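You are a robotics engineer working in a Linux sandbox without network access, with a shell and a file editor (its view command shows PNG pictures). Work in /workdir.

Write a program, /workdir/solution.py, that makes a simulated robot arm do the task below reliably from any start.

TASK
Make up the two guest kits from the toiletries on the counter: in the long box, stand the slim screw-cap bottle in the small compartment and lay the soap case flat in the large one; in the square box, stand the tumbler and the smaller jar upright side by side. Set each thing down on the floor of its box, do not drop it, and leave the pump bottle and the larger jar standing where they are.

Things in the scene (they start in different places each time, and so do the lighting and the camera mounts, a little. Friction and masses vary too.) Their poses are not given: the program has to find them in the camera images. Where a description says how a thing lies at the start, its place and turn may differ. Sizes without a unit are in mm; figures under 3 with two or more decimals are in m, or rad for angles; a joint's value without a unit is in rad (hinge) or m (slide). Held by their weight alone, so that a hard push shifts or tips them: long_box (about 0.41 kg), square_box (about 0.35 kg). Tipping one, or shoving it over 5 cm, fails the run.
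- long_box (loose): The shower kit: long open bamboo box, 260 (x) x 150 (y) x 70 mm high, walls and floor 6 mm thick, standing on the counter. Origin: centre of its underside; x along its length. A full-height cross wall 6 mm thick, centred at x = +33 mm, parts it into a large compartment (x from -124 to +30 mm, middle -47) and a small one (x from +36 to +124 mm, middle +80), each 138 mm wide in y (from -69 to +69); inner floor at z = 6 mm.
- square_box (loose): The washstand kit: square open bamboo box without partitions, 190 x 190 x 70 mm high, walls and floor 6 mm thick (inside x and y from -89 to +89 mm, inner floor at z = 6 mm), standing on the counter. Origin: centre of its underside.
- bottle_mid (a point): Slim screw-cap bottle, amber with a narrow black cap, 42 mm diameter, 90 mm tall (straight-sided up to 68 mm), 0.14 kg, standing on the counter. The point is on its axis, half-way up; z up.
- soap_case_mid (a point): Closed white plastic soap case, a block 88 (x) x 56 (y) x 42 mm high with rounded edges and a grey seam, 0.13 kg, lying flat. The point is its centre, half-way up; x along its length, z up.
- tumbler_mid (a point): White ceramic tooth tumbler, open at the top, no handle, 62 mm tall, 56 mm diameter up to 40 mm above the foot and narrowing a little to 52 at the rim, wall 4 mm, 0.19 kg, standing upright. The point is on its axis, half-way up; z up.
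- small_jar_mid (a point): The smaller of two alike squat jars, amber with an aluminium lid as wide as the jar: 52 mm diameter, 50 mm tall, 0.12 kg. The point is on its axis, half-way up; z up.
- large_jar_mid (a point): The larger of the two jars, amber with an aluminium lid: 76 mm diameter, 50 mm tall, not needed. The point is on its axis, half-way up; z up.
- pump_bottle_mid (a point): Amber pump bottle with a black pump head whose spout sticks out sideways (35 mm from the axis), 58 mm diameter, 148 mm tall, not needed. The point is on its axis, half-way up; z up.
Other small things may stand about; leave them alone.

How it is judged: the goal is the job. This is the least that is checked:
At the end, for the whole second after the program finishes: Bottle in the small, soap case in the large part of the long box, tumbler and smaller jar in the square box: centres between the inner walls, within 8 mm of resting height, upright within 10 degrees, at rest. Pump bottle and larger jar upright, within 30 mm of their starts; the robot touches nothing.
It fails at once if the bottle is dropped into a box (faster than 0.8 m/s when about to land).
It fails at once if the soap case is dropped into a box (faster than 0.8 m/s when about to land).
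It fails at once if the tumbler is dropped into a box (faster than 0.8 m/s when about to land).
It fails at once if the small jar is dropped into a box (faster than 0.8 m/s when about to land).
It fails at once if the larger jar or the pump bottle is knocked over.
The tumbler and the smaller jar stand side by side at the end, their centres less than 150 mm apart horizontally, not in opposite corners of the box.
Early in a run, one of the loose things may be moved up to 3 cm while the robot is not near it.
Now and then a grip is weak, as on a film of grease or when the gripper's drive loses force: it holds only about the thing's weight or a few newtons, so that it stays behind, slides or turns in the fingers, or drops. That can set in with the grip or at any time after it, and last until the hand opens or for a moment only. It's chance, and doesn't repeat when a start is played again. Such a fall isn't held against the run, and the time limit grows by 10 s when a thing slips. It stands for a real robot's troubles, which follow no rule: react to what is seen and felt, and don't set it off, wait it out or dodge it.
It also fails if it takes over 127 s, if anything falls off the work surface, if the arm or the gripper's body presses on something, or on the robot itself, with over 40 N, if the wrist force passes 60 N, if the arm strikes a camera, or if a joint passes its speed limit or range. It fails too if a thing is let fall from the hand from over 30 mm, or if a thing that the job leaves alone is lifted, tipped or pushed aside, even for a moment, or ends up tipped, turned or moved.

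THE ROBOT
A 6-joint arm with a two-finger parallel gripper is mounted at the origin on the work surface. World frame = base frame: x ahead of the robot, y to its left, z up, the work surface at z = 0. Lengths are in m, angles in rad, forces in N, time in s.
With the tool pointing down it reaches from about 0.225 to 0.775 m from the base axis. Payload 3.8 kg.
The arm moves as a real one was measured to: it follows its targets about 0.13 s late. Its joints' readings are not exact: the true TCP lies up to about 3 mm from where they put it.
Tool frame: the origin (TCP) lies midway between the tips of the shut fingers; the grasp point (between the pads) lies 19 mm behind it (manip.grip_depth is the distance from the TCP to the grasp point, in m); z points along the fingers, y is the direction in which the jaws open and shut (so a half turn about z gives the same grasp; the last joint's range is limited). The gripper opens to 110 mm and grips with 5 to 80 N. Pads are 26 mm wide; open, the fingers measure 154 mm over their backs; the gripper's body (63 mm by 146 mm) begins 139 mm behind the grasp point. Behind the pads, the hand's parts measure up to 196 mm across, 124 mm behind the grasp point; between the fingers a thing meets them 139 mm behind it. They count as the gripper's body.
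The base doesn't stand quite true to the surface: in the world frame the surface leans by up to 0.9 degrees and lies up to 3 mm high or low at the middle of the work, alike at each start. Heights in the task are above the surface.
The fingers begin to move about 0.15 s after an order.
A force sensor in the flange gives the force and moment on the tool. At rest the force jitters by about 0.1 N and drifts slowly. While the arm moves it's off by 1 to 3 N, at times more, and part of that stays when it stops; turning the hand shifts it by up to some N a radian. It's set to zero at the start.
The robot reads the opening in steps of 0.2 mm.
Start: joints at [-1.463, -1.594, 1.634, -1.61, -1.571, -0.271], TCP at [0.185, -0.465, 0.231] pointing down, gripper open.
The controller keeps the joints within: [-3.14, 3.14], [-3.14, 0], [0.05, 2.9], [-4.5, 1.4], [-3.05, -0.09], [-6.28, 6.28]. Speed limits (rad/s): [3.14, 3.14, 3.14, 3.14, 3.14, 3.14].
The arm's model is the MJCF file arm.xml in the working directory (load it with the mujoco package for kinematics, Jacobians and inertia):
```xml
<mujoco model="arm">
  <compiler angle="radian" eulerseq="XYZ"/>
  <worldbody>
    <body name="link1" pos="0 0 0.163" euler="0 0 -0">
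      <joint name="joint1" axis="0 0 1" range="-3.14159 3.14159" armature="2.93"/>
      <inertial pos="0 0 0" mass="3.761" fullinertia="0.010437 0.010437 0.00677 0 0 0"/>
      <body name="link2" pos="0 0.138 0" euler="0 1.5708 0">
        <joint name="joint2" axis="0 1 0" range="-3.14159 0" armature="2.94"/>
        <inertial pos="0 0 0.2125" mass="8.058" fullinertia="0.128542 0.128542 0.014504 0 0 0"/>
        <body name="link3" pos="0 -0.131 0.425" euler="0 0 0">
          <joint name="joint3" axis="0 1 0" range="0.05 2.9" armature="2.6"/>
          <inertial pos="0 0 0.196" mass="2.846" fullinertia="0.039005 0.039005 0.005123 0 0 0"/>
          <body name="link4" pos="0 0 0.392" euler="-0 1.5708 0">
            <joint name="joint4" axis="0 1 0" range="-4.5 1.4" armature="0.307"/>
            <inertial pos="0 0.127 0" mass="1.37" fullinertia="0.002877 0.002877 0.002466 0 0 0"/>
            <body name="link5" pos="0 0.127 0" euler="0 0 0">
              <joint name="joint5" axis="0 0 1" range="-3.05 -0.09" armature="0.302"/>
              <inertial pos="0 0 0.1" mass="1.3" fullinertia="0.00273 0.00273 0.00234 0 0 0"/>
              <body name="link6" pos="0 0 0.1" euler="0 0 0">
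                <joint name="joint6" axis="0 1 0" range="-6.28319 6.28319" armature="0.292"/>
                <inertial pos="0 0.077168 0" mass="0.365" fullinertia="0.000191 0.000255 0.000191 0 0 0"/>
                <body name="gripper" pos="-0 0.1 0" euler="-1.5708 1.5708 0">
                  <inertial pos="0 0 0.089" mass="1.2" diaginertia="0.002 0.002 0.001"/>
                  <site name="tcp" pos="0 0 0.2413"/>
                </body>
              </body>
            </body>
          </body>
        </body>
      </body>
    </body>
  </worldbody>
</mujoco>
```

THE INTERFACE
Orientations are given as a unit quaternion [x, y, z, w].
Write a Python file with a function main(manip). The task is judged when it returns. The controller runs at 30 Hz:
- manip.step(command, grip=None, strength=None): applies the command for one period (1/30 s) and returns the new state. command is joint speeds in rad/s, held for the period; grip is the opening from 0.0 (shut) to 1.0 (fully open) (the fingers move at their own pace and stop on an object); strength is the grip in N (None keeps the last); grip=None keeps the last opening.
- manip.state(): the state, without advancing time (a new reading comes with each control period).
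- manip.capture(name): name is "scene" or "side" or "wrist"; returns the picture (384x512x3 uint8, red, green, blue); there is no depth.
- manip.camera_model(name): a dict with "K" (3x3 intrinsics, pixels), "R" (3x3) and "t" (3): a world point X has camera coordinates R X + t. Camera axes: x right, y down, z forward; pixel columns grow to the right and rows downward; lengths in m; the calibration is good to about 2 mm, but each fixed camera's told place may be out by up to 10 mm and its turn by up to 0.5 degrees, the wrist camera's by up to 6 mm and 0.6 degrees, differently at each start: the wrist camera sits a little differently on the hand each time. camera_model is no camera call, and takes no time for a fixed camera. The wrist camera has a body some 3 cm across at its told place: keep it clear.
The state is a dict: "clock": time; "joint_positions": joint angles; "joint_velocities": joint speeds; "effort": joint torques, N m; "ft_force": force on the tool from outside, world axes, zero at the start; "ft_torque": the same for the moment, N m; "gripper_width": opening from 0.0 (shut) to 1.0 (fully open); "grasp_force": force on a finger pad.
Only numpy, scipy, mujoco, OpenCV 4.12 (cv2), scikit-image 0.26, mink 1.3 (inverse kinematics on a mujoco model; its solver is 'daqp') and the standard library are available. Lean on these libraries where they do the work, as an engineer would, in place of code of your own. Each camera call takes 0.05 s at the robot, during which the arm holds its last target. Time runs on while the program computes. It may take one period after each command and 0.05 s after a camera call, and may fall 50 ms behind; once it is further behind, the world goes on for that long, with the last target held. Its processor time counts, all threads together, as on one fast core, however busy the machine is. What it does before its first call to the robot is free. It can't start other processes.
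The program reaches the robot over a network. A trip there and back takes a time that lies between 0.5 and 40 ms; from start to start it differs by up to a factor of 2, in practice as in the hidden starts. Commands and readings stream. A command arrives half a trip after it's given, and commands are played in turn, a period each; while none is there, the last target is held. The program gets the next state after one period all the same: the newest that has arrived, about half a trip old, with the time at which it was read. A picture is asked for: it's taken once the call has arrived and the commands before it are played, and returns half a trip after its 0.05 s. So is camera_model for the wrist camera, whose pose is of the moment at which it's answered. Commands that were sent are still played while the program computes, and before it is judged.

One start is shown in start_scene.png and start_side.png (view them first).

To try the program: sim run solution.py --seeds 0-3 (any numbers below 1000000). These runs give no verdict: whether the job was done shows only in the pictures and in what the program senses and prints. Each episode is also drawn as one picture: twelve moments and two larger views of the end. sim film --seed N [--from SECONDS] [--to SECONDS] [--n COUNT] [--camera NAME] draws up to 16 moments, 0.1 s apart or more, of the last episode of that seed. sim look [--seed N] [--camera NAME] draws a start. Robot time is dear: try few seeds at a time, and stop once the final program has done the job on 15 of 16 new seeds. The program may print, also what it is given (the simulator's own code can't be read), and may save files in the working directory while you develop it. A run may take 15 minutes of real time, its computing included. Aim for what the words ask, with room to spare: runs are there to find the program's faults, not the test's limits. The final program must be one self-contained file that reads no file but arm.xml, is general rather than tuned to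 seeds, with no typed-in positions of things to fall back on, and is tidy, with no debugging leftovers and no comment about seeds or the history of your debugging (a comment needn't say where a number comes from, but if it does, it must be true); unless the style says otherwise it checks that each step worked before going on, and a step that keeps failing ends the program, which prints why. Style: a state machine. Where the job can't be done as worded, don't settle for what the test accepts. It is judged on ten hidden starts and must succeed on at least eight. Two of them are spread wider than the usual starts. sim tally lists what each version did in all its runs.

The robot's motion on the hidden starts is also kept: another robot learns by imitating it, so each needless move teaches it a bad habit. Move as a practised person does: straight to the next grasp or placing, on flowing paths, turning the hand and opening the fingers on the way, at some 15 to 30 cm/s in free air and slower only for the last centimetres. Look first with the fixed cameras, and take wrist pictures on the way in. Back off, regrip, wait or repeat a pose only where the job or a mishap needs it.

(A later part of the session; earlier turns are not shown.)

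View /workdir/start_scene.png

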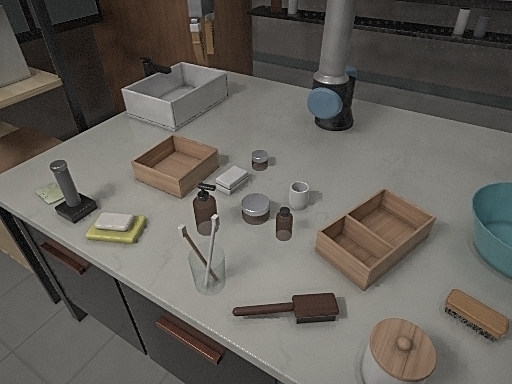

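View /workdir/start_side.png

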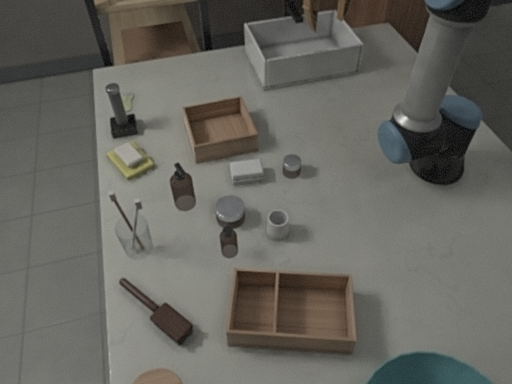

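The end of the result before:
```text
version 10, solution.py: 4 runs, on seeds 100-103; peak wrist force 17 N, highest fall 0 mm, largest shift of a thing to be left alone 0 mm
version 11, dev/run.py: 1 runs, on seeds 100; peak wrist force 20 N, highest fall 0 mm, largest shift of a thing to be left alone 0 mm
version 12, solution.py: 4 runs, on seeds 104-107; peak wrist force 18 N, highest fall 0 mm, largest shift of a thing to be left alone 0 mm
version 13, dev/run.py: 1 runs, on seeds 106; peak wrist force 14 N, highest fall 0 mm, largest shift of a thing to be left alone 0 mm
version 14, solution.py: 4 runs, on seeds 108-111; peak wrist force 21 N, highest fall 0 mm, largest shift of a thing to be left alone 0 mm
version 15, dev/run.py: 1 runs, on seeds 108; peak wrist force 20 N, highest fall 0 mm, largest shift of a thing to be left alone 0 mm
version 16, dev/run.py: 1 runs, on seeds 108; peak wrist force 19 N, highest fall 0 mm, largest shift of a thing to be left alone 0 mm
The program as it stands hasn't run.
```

```bash
cd /workdir; sim run solution.py --seeds 112-115 | grep -v drawn; python dev/ends.py 112 113 114 115
```

View /tmp/ends.png

```text
seed 112: ran (31.67 s, 1.32 s of it while the program computed)
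  peaks (forces smoothed over 0.04 s; joint_speed as a share of its limit): {'wrist_N': 17.3, 'joint_speed': 0.3}
  printed:
    Both kits are made up.
seed 113: ran (34.65 s, 1.32 s of it while the program computed)
  peaks (forces smoothed over 0.04 s; joint_speed as a share of its limit): {'wrist_N': 12.93, 'joint_speed': 0.54}
  printed:
    Both kits are made up.
seed 114: ran (37.23 s, 3.43 s of it while the program computed)
  peaks (forces smoothed over 0.04 s; joint_speed as a share of its limit): {'wrist_N': 14.02, 'joint_speed': 0.41}
  printed:
    0.2 s, tumbler: hidden from the fixed cameras
    4.6 s, tumbler: not found again
    Both kits are made up.
seed 115: ran (34.59 s, 1.32 s of it while the program computed)
  peaks (forces smoothed over 0.04 s; joint_speed as a share of its limit): {'wrist_N': 18.28, 'joint_speed': 0.33}
  printed:
    Both kits are made up.
4 run
```

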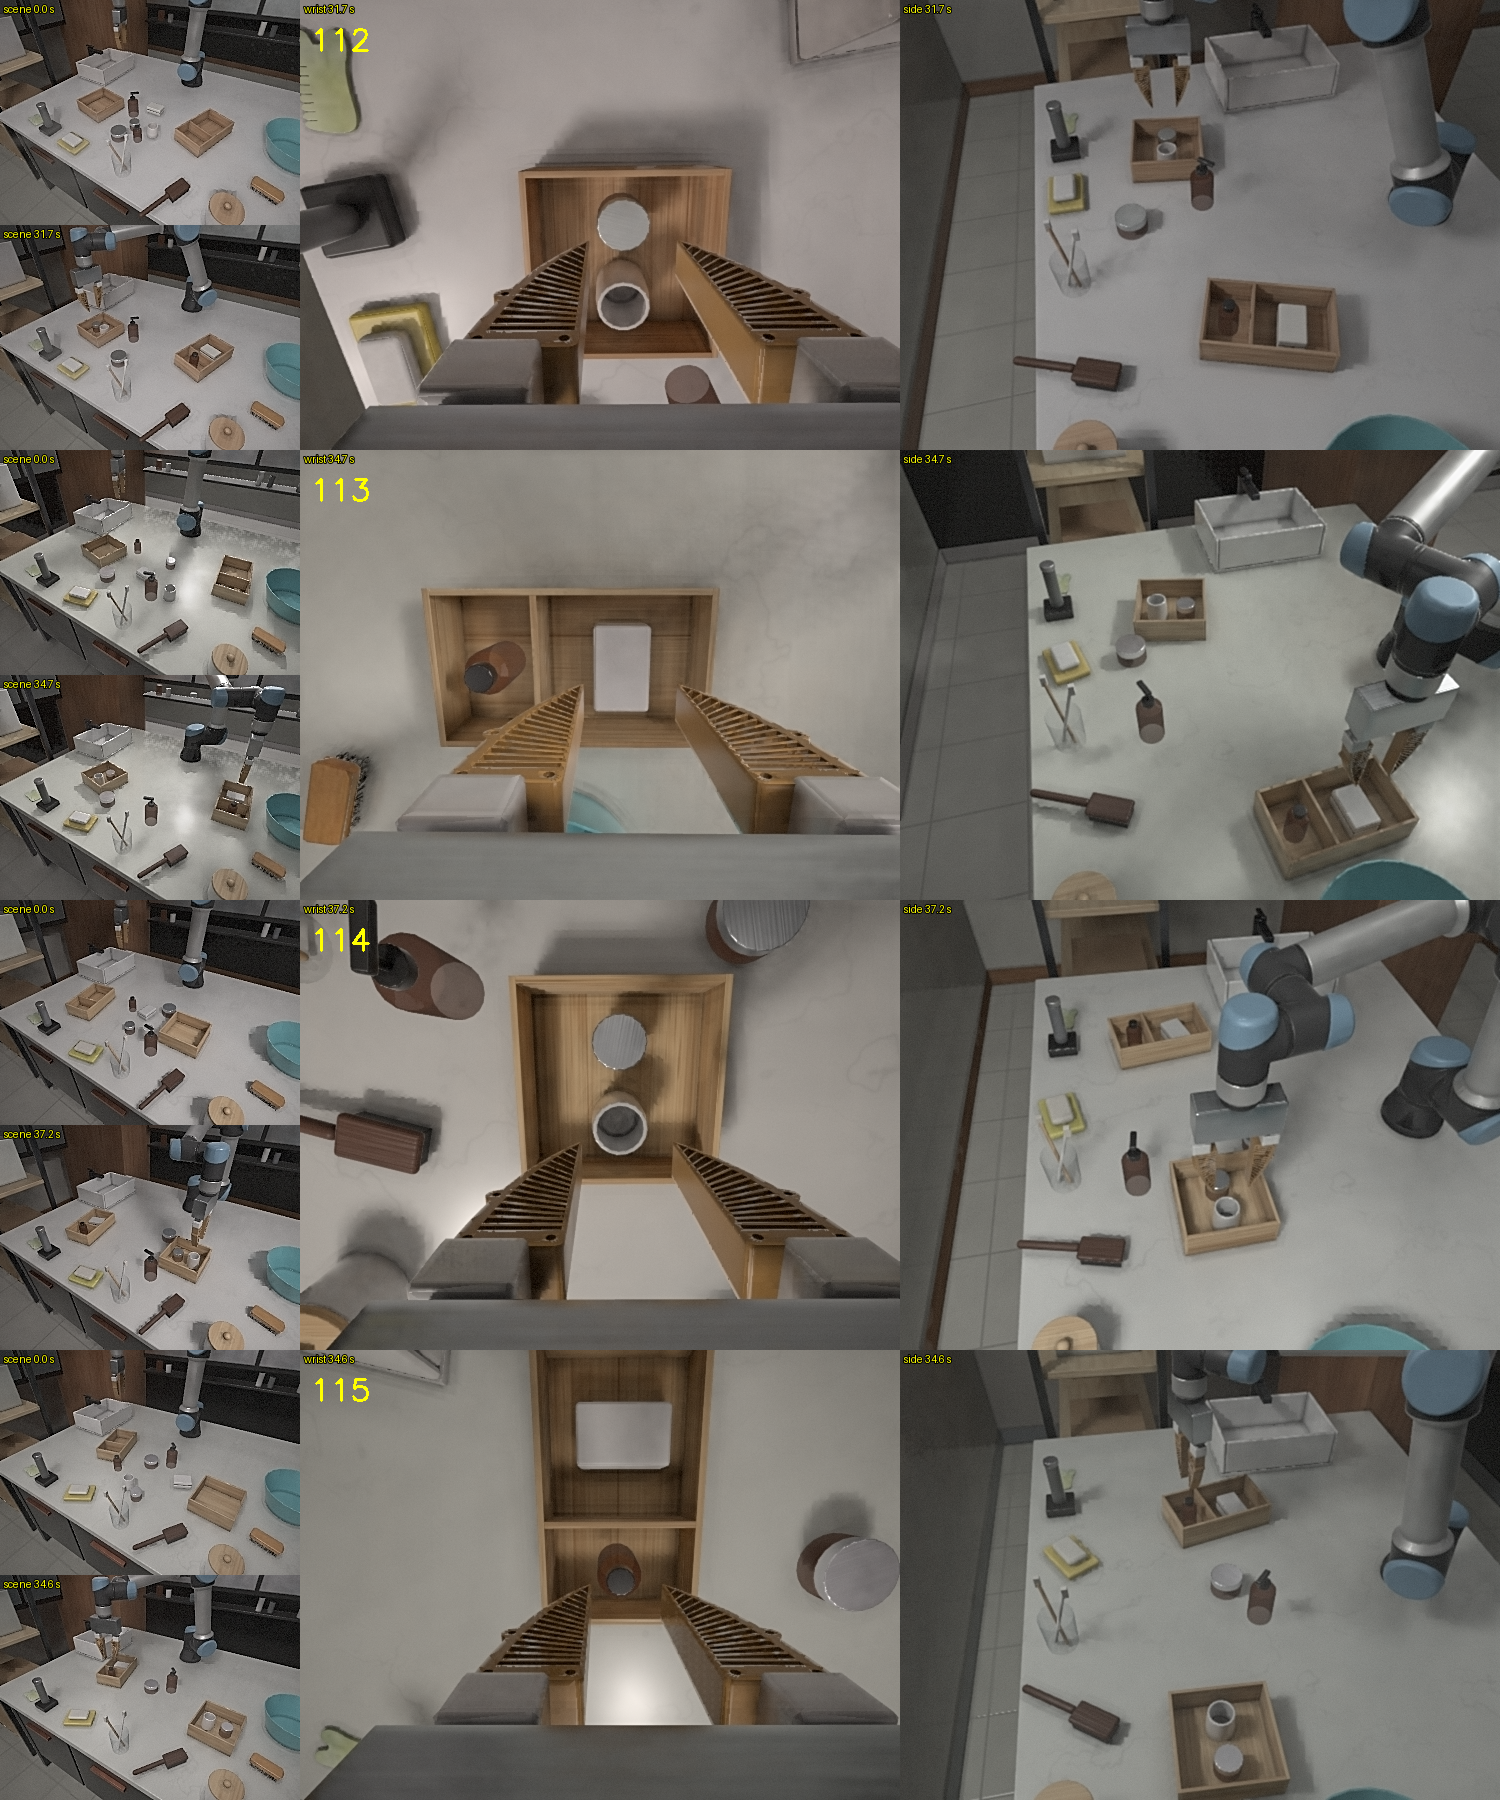

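```bash
cd /workdir; sim look --seed 114 --camera side; sim run solution.py --seeds 116-119 | grep -v drawn; python dev/ends.py 116 117 118 119; ls -t pics | head -8
```

View /tmp/ends.png

```text
picture: /workdir/pics/look_4.png
seed 116: ran (33.82 s, 1.27 s of it while the program computed)
  peaks (forces smoothed over 0.04 s; joint_speed as a share of its limit): {'wrist_N': 15.08, 'joint_speed': 0.41}
  printed:
    Both kits are made up.
seed 117: ran (32.99 s, 1.3 s of it while the program computed)
  peaks (forces smoothed over 0.04 s; joint_speed as a share of its limit): {'wrist_N': 15.8, 'joint_speed': 0.3}
  printed:
    Both kits are made up.
seed 118: ran (32.11 s, 1.29 s of it while the program computed)
  peaks (forces smoothed over 0.04 s; joint_speed as a share of its limit): {'wrist_N': 14.12, 'joint_speed': 0.5}
  printed:
    Both kits are made up.
seed 119: ran (31.1 s, 1.19 s of it while the program computed)
  peaks (forces smoothed over 0.04 s; joint_speed as a share of its limit): {'wrist_N': 26.37, 'joint_speed': 0.53}
  printed:
    26.0 s, bottle: the grip went weak
    Both kits are made up.
4 run
film_63_119.png
film_63_118.png
film_63_117.png
film_63_116.png
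look_4.png
film_59_115.png
film_59_114.png
film_59_113.png
```

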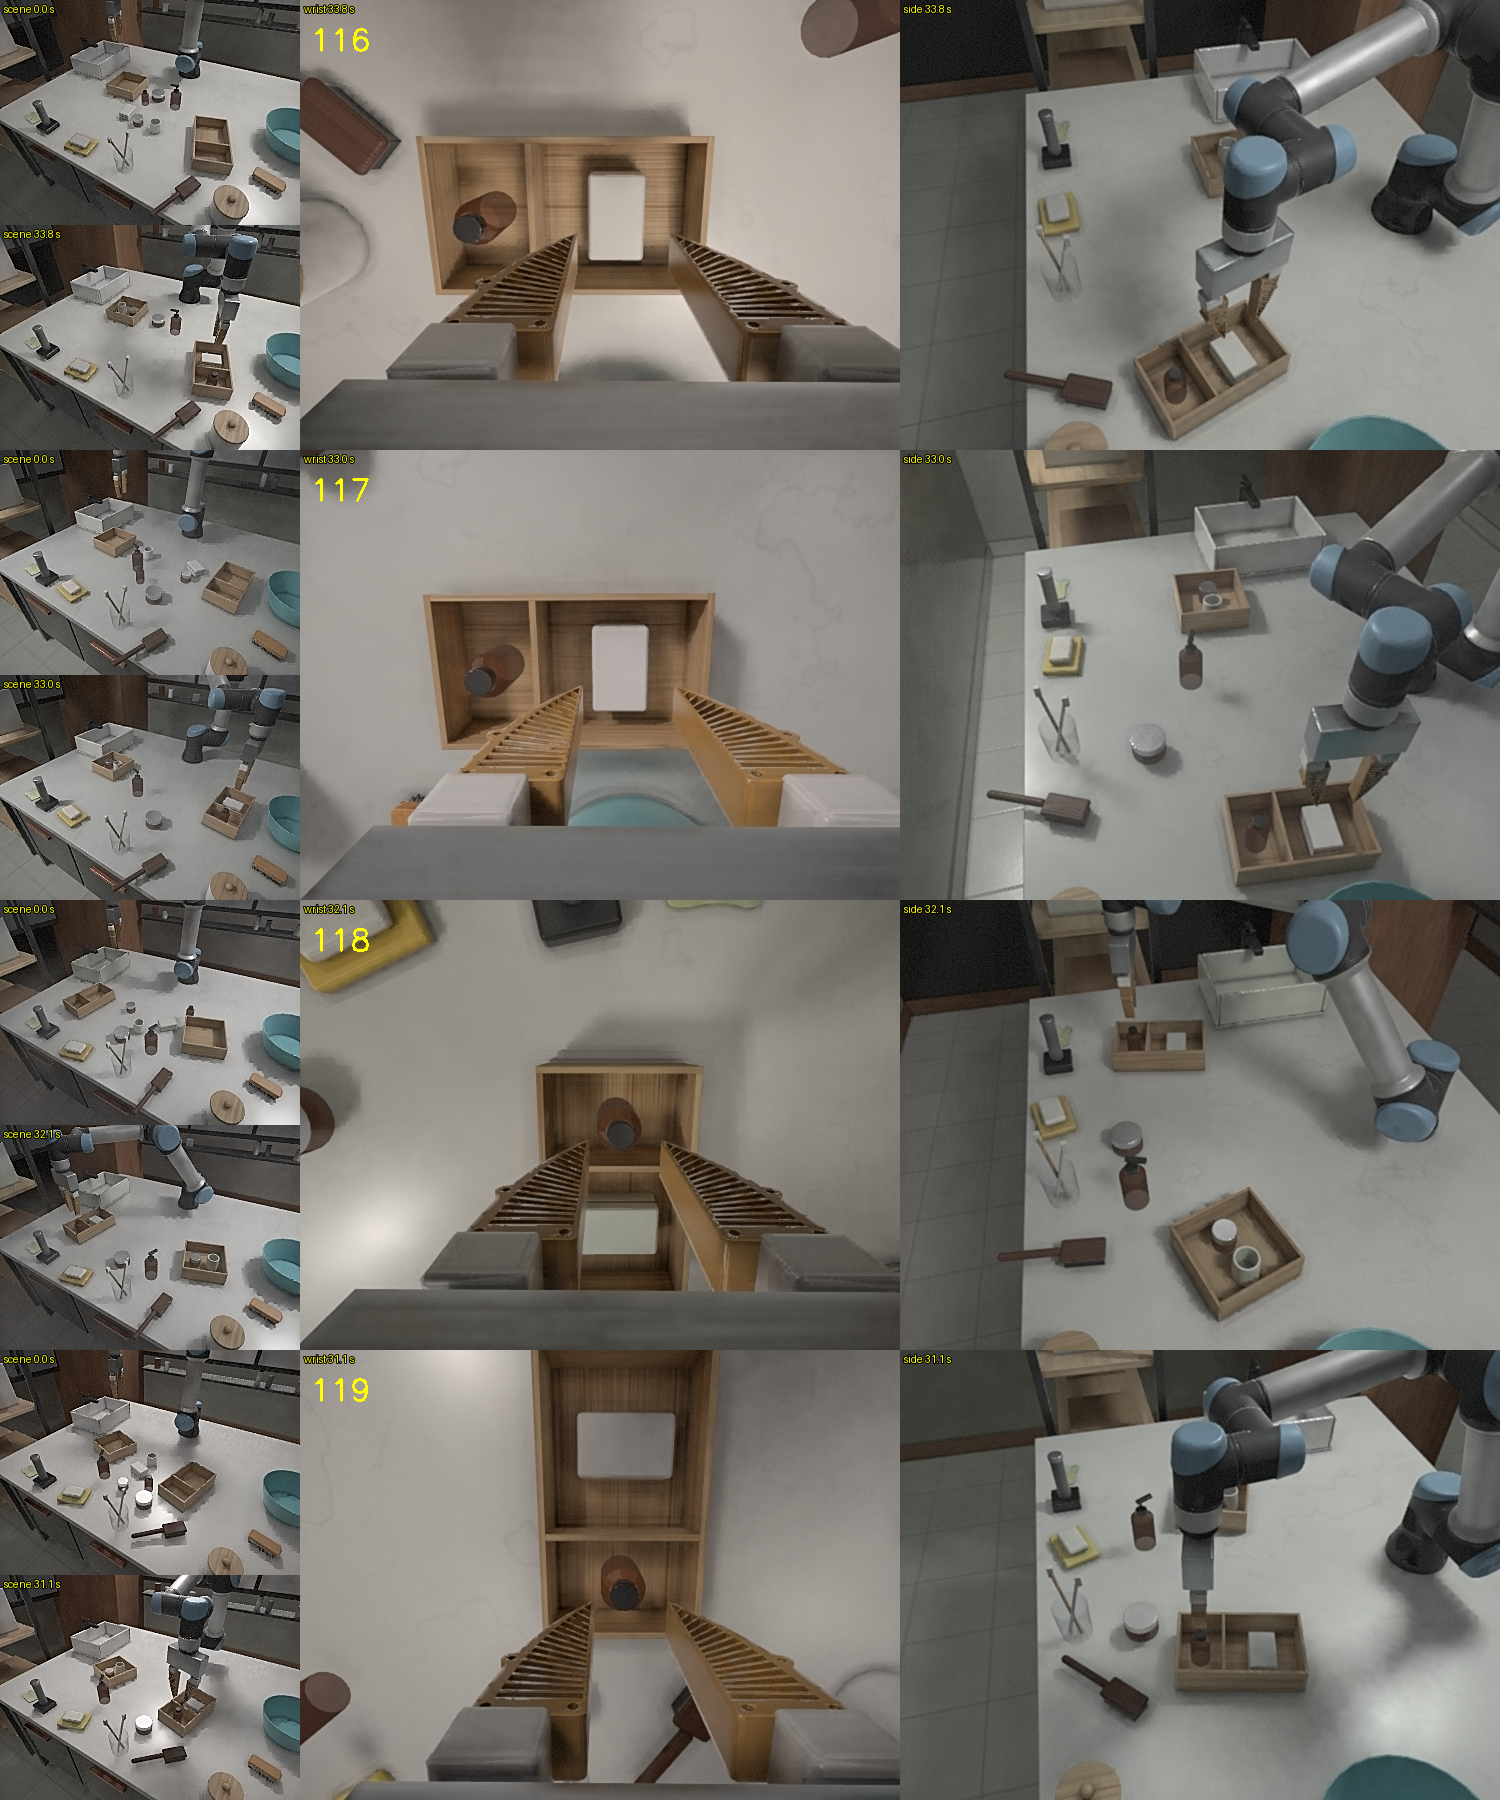

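View /workdir/pics/look_4.png

View /workdir/pics/film_59_114.png

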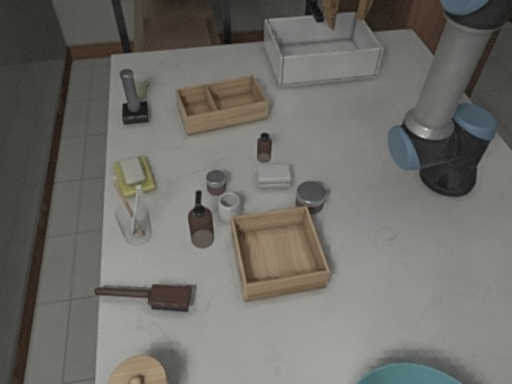

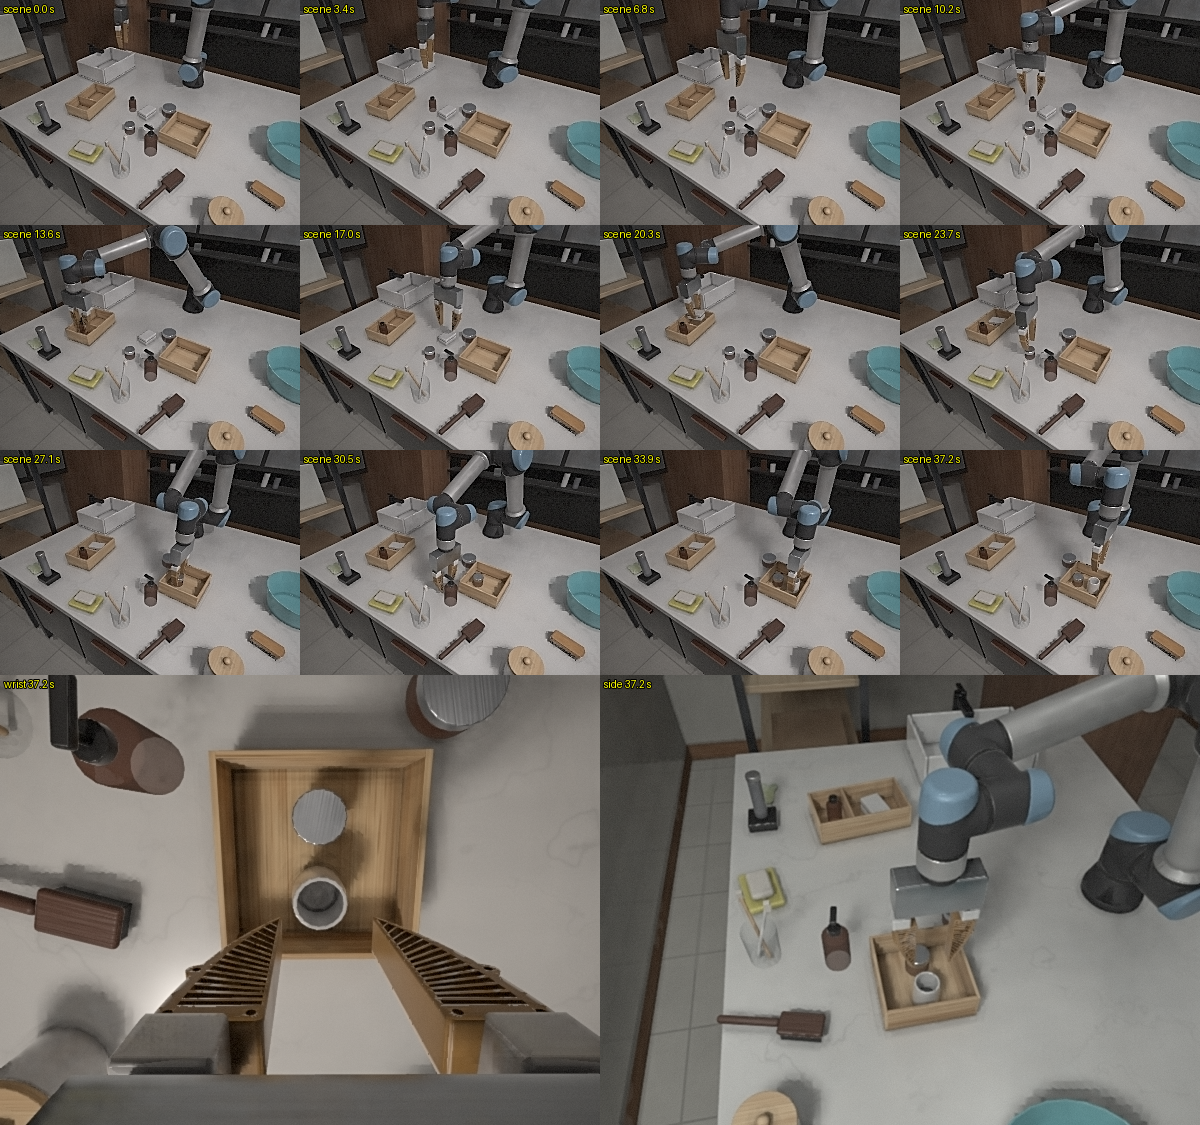

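```bash
cd /workdir; sim run solution.py --seeds 120-123 | grep -v drawn; python dev/ends.py 120 121 122 123
```

View /tmp/ends.png

```text
seed 120: ran (35.43 s, 1.37 s of it while the program computed)
  peaks (forces smoothed over 0.04 s; joint_speed as a share of its limit): {'wrist_N': 15.11, 'joint_speed': 0.37}
  printed:
    Both kits are made up.
seed 121: ran (33.05 s, 1.32 s of it while the program computed)
  peaks (forces smoothed over 0.04 s; joint_speed as a share of its limit): {'wrist_N': 13.6, 'joint_speed': 0.41}
  printed:
    Both kits are made up.
seed 122: ran (32.96 s, 1.43 s of it while the program computed)
  peaks (forces smoothed over 0.04 s; joint_speed as a share of its limit): {'wrist_N': 17.52, 'joint_speed': 0.53}
  printed:
    Both kits are made up.
seed 123: ran (33.94 s, 1.27 s of it while the program computed)
  peaks (forces smoothed over 0.04 s; joint_speed as a share of its limit): {'wrist_N': 13.81, 'joint_speed': 0.56}
  printed:
    5.3 s, small jar: the grip went weak
    Both kits are made up.
4 run
```

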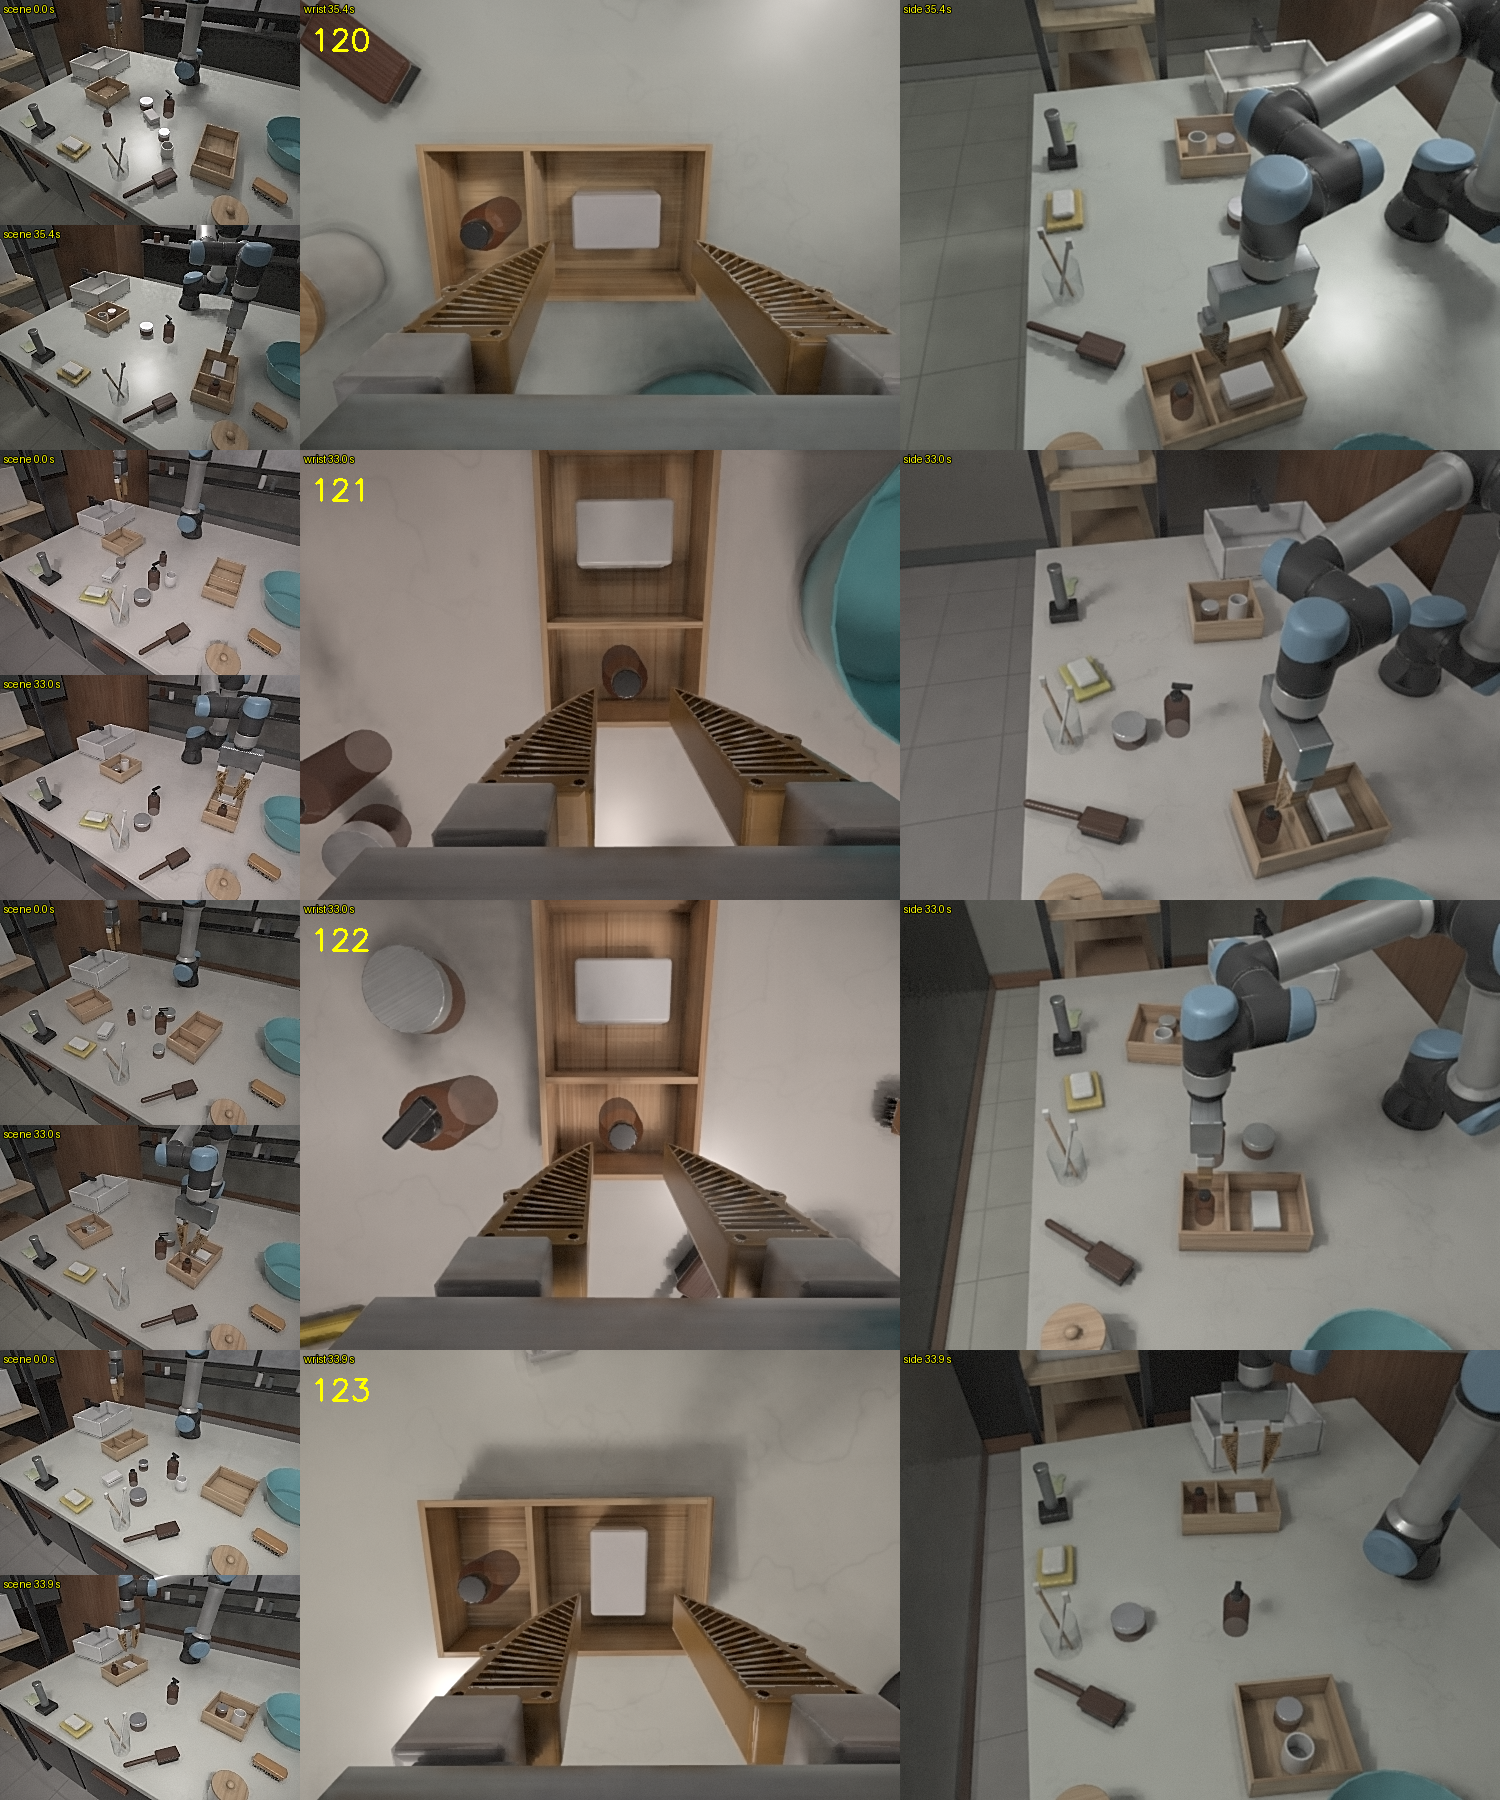

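```bash
cd /workdir; sim run solution.py --seeds 124-127 | grep -v drawn; python dev/ends.py 124 125 126 127; sim tally | tail -3; grep -nE "seed|debug|pickle|open\(" solution.py
```

View /tmp/ends.png

```text
seed 124: ran (29.34 s, 1.31 s of it while the program computed)
  peaks (forces smoothed over 0.04 s; joint_speed as a share of its limit): {'wrist_N': 15.71, 'joint_speed': 0.34}
  printed:
    Both kits are made up.
seed 125: ran (35.54 s, 1.32 s of it while the program computed)
  peaks (forces smoothed over 0.04 s; joint_speed as a share of its limit): {'wrist_N': 14.88, 'joint_speed': 0.52}
  printed:
    26.0 s, soap case: the grip went weak
    Both kits are made up.
seed 126: ran (34.25 s, 1.38 s of it while the program computed)
  peaks (forces smoothed over 0.04 s; joint_speed as a share of its limit): {'wrist_N': 13.86, 'joint_speed': 0.42}
  printed:
    Both kits are made up.
seed 127: ran (32.54 s, 1.33 s of it while the program computed)
  peaks (forces smoothed over 0.04 s; joint_speed as a share of its limit): {'wrist_N': 15.74, 'joint_speed': 0.34}
  printed:
    Both kits are made up.
4 run
version 15, dev/run.py: 1 runs, on seeds 108; peak wrist force 20 N, highest fall 0 mm, largest shift of a thing to be left alone 0 mm
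version 16, dev/run.py: 1 runs, on seeds 108; peak wrist force 19 N, highest fall 0 mm, largest shift of a thing to be left alone 0 mm
version 17, solution.py as it stands: 16 runs, on seeds 112-127; peak wrist force 26 N, highest fall 19 mm, largest shift of a thing to be left alone 0 mm
```

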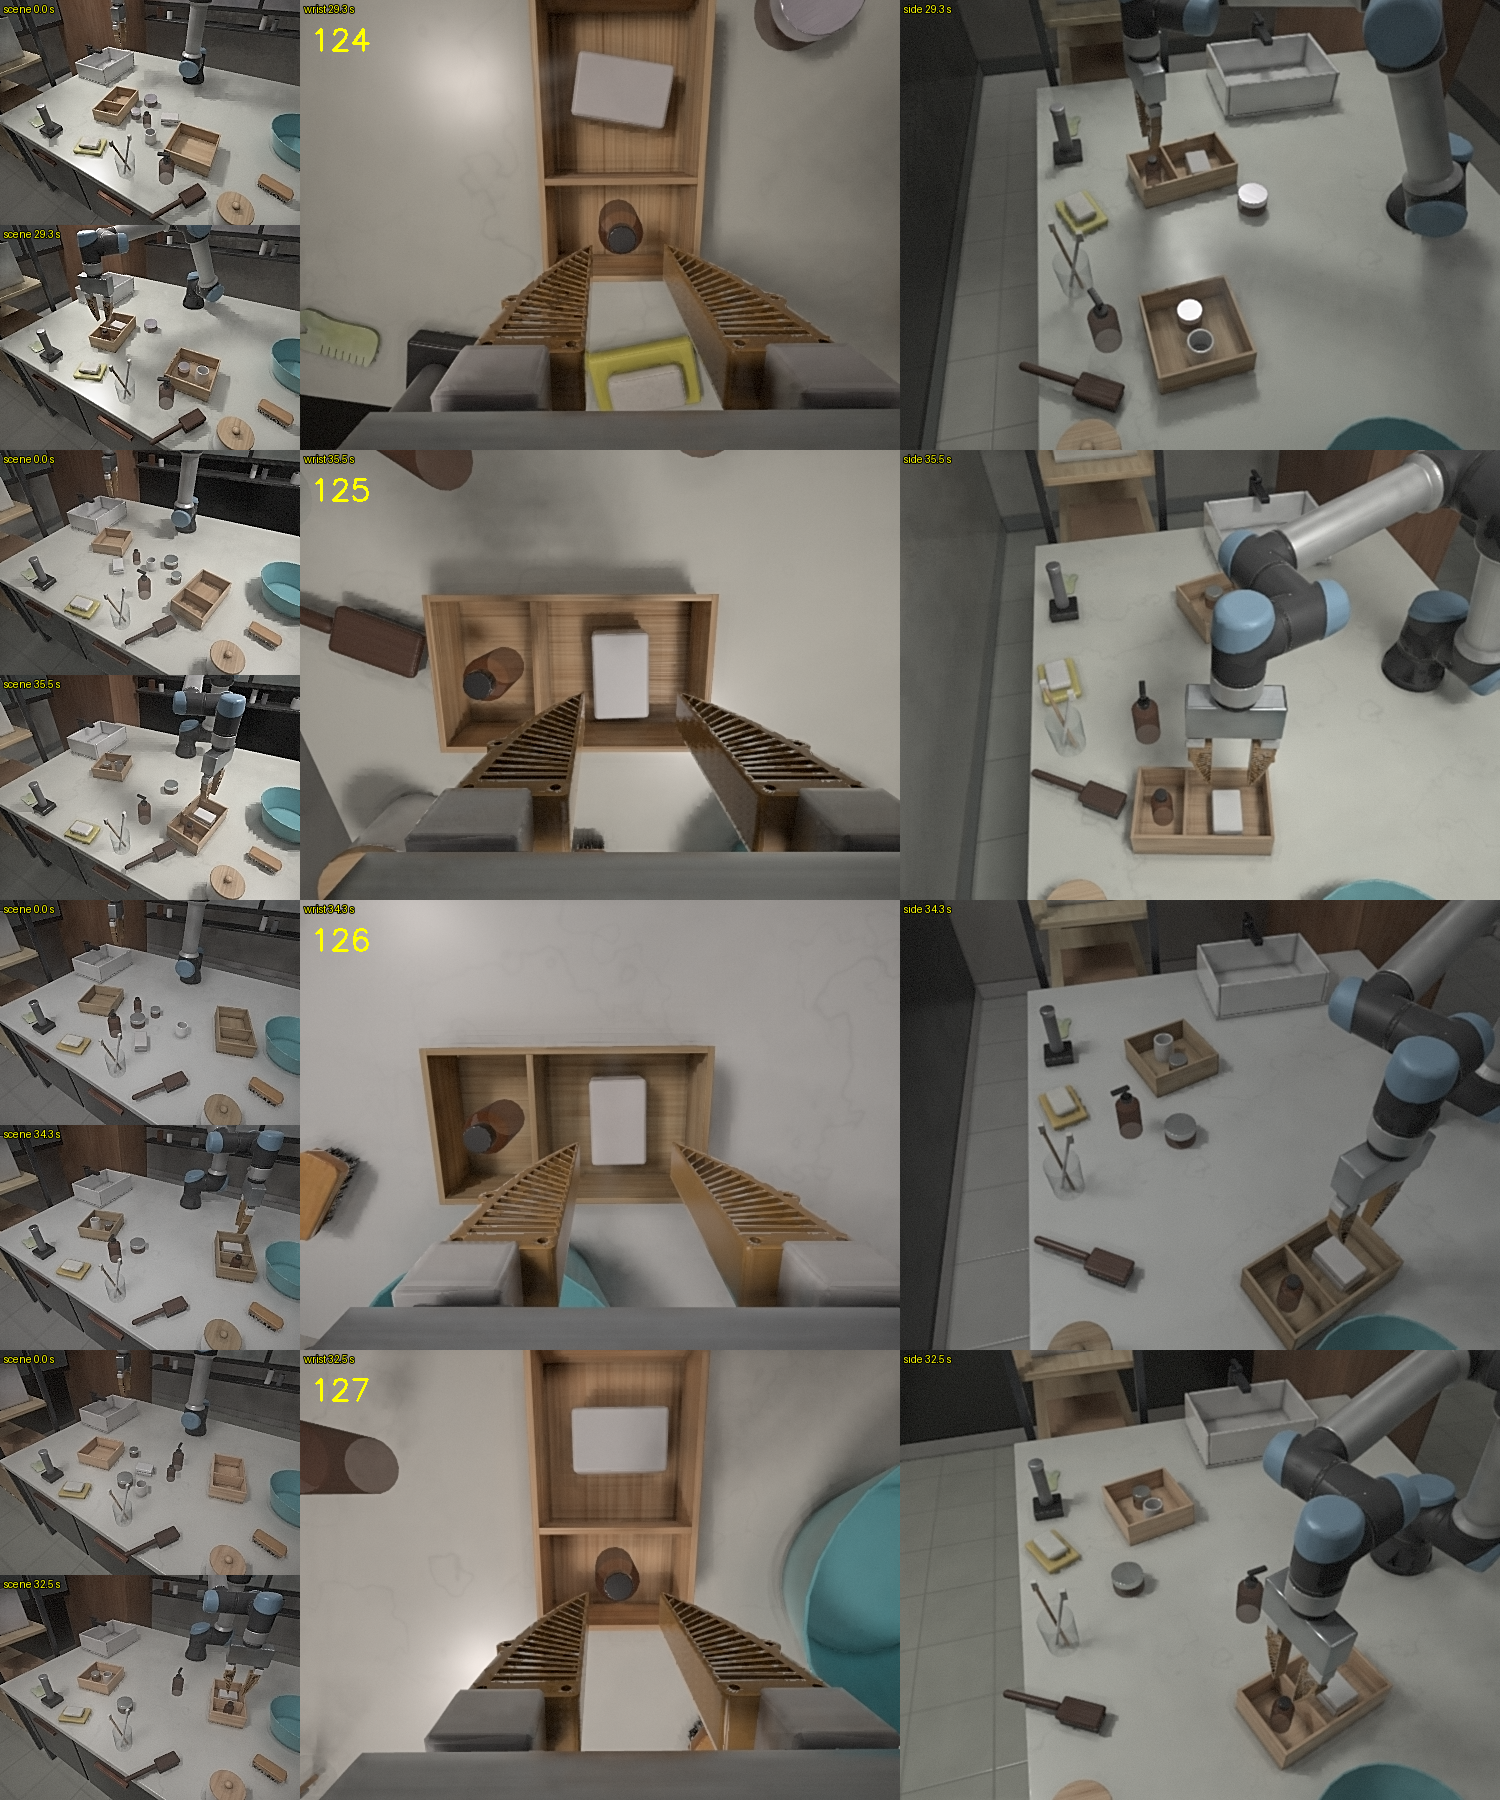

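```bash
cd /workdir; sim tally --help 2>&1 | head; sim film --seed 119 --from 25.6 --to 28.6 --n 16 --camera wrist; sim film --seed 125 --from 25.6 --to 28.6 --n 16 --camera wrist; sim film --seed 123 --from 4.9 --to 7.9 --n 16 --camera wrist
```

```text
usage: sim tally [-h] [program]

positional arguments:
  program

options:
  -h, --help  show this help message and exit
picture: /workdir/pics/part_3_119.png
picture: /workdir/pics/part_4_125.png
picture: /workdir/pics/part_5_123.png
```

View /workdir/pics/part_3_119.png

View /workdir/pics/part_4_125.png

View /workdir/pics/part_5_123.png

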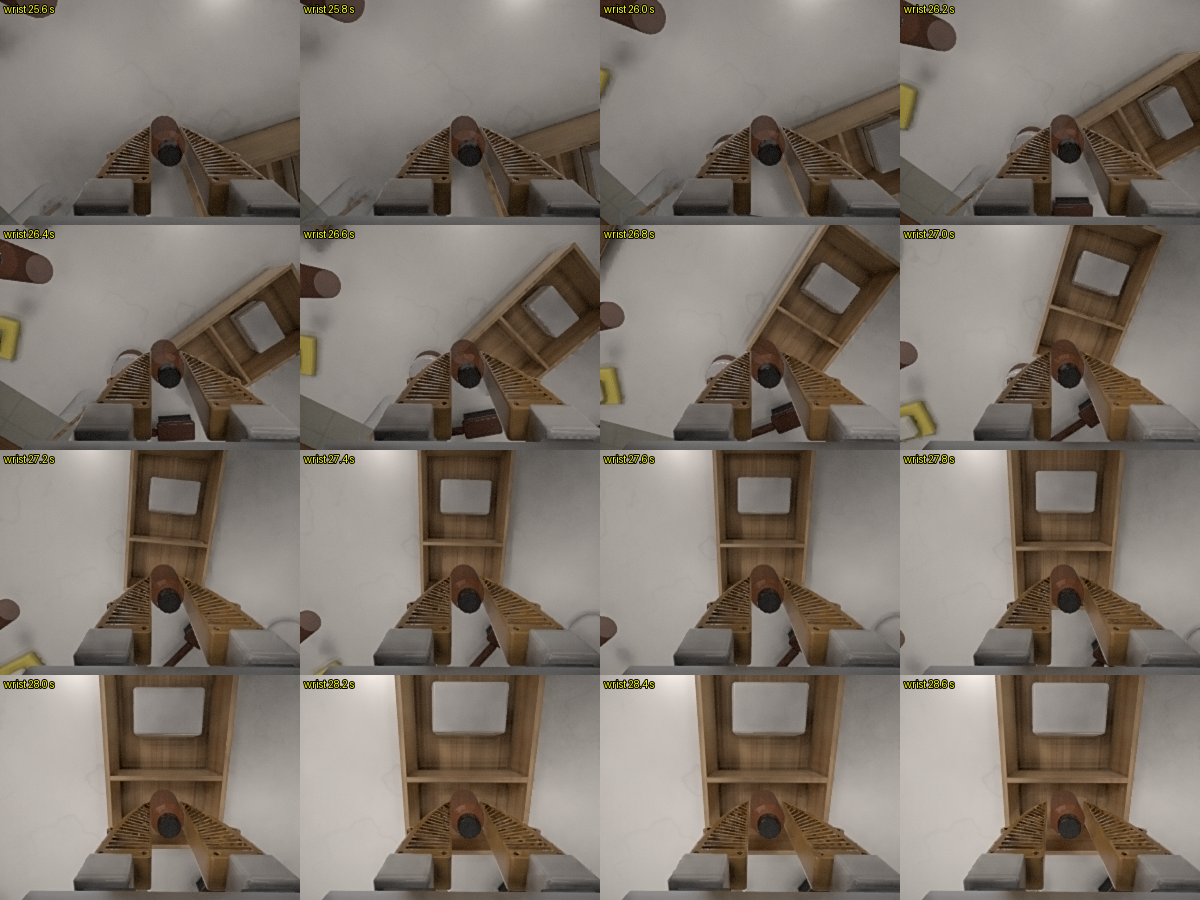

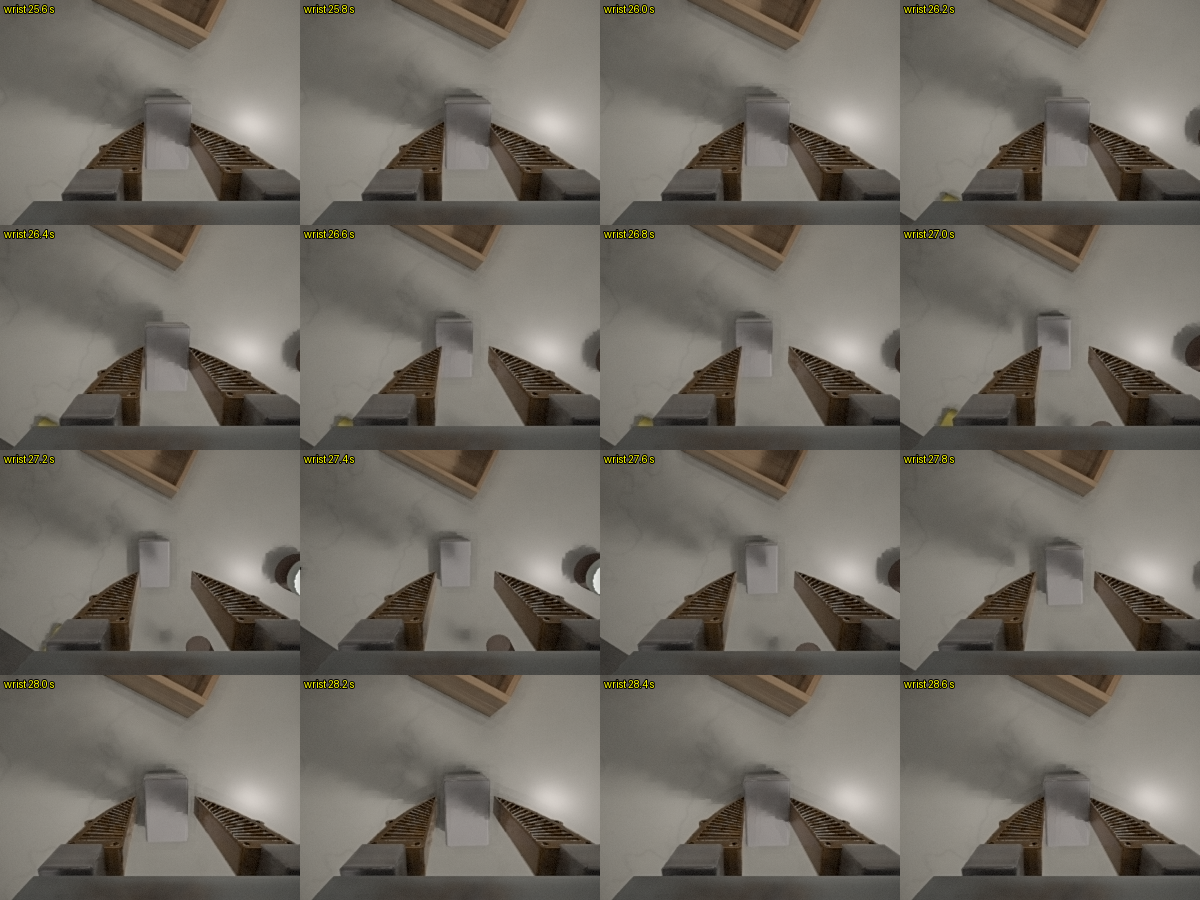

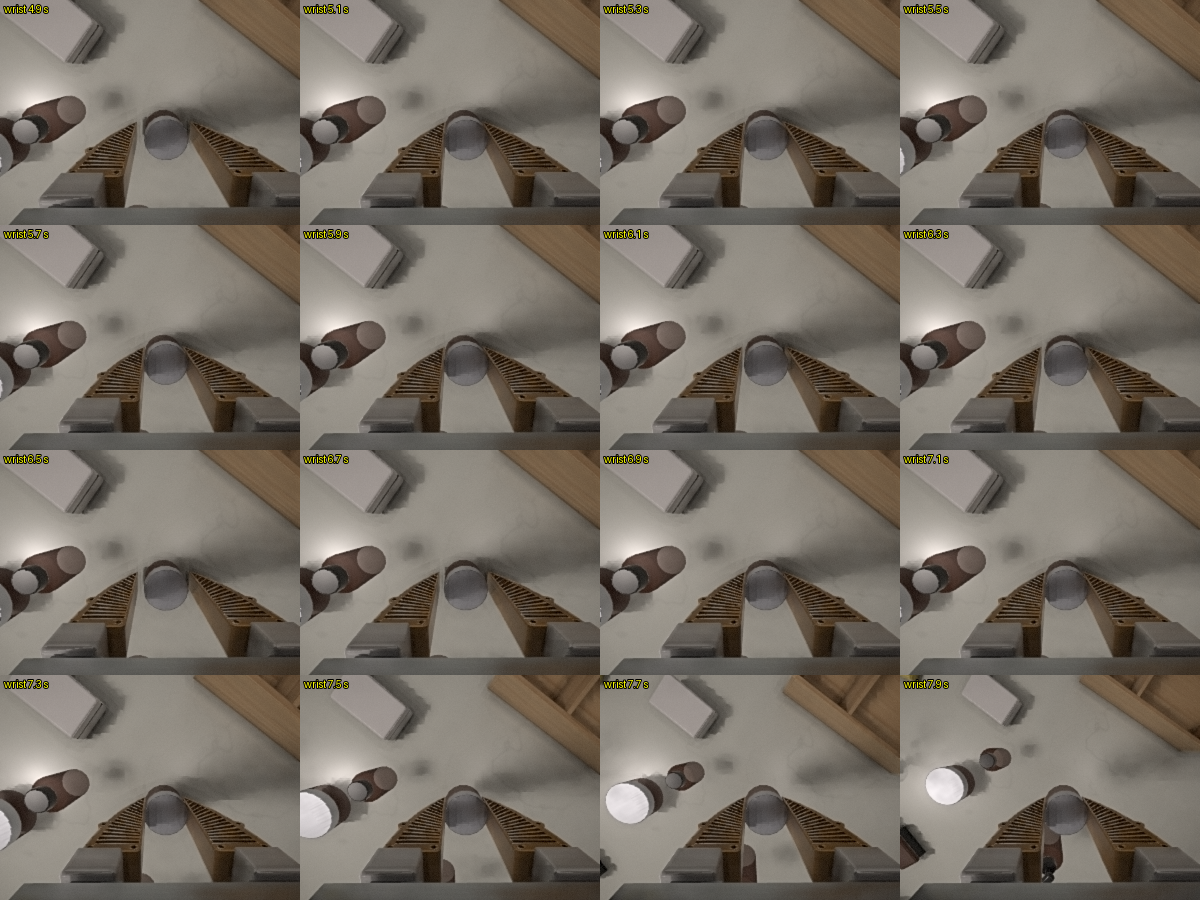

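```bash
cd /workdir; cp solution.py dev/sol_v17.py; cat dev/inj.py; cat > /tmp/c.py <<'EOF'
import sys; sys.path.insert(0,'dev')
from t1 import *
m=mujoco.MjModel.from_xml_path('arm.xml'); d=mujoco.MjData(m)
def z(q): d.qpos[:]=q; mujoco.mj_kinematics(m,d); return d.site_xpos[0,2]
for s in (4,5,6,7,8,9,10,11,100,106,108):
    D=load(s); log=D['log']; out=[]
    for e in D['ev']:
        if e[0]!='set_down': continue
        idx=[i for i,l in enumerate(log) if l[3]['clock']>e[1]]; i=idx[0]; j=i
        while log[j][0]=='set_down': j+=1
        F=np.array([l[3]['ft_force'][2] for l in log]); ex=[F[k]-np.median(F[k-11:k+1]) for k in range(i,j)]
        Z=np.array([z(log[k][3]['joint_positions'])-e[3].pose[2] for k in range(i,j)])
        pre=[x for x,h in zip(ex[:-2],Z) if h<.04]
        out.append('z%.1f f%.1f pre%.1f'%(Z[-1]*1e3,ex[-1],max(pre,default=0)))
    print(s,out)
EOF
python /tmp/c.py
```

```text

_tick=Arm.tick; _done=set(); _n=[0]
def _t(self):
    _tick(self); J=_J[0]
    if not J.grasp: return
    k=sum(J.planner.is_home(n) for n in HOME_BOX); z=self.tcp[2]
    if k==0 and _cur[0]=='carry' and 'w' not in _done and np.linalg.norm(self.tcp[:2]-J.grasp.pose[:2])>.03: _done.add('w'); raise Weakened('injected weak')
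    if k==1 and _cur[0]=='take' and 'b' not in _done and z<.07: _done.add('b'); raise Blocked('injected block')
    if k==2 and _cur[0]=='set_down' and 'c' not in _done and z<.09: _done.add('c'); raise Blocked('injected block 2')
    if k==3 and _cur[0]=='carry' and 'd' not in _done and np.linalg.norm(self.tcp[:2]-J.grasp.pose[:2])>.06: _done.add('d'); raise Slipped('injected slip')
Arm.tick=_t
_sv=Job.survey
def _sv2(self):
    r=_sv(self); del self.world.things['small jar']; return r
Job.survey=_sv2
4 ['z0.8 f13.4 pre1.0', 'z2.7 f4.0 pre0.5', 'z-4.7 f0.0 pre1.4', 'z0.5 f13.2 pre1.4', 'z-0.2 f10.9 pre1.0']
5 ['z-0.6 f12.0 pre0.9', 'z-0.2 f10.1 pre1.4', 'z-0.2 f9.9 pre1.1', 'z-0.2 f9.8 pre1.1']
6 ['z0.0 f15.2 pre1.0', 'z0.1 f13.2 pre0.5', 'z-0.2 f8.4 pre1.1', 'z-0.9 f11.5 pre0.7']
7 ['z-0.7 f6.1 pre1.1', 'z-1.1 f12.0 pre0.9', 'z-1.7 f14.9 pre0.7', 'z-0.0 f6.6 pre0.9']
8 ['z-0.8 f10.9 pre0.5', 'z-0.3 f10.1 pre0.6', 'z-0.8 f11.6 pre1.0', 'z-0.7 f10.9 pre0.5']
9 ['z-0.5 f3.9 pre0.7', 'z-0.5 f10.5 pre1.0', 'z-0.2 f9.9 pre1.4', 'z-0.4 f5.6 pre1.0']
10 ['z-0.2 f9.1 pre1.8', 'z-0.4 f7.5 pre0.8', 'z73.4 f-0.2 pre0.0', 'z-0.5 f7.4 pre1.1', 'z-0.2 f3.8 pre0.8']
11 ['z-0.7 f0.1 pre1.2', 'z-0.1 f9.7 pre1.2', 'z-0.6 f9.8 pre0.8', 'z71.8 f-1.0 pre0.0', 'z-1.0 f8.1 pre0.6', 'z-1.0 f9.6 pre1.2']
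100 ['z0.5 f8.7 pre0.7', 'z-0.6 f6.6 pre0.9', 'z-0.5 f9.0 pre0.9', 'z-1.2 f12.5 pre0.9']
106 ['z0.2 f6.0 pre1.0', 'z0.4 f7.1 pre0.7', 'z-0.4 f5.5 pre0.8', 'z-0.7 f4.9 pre0.8']
108 ['z-0.1 f11.3 pre0.7', 'z0.2 f3.9 pre0.9', 'z0.4 f5.6 pre0.8', 'z-0.0 f9.2 pre0.6']
```

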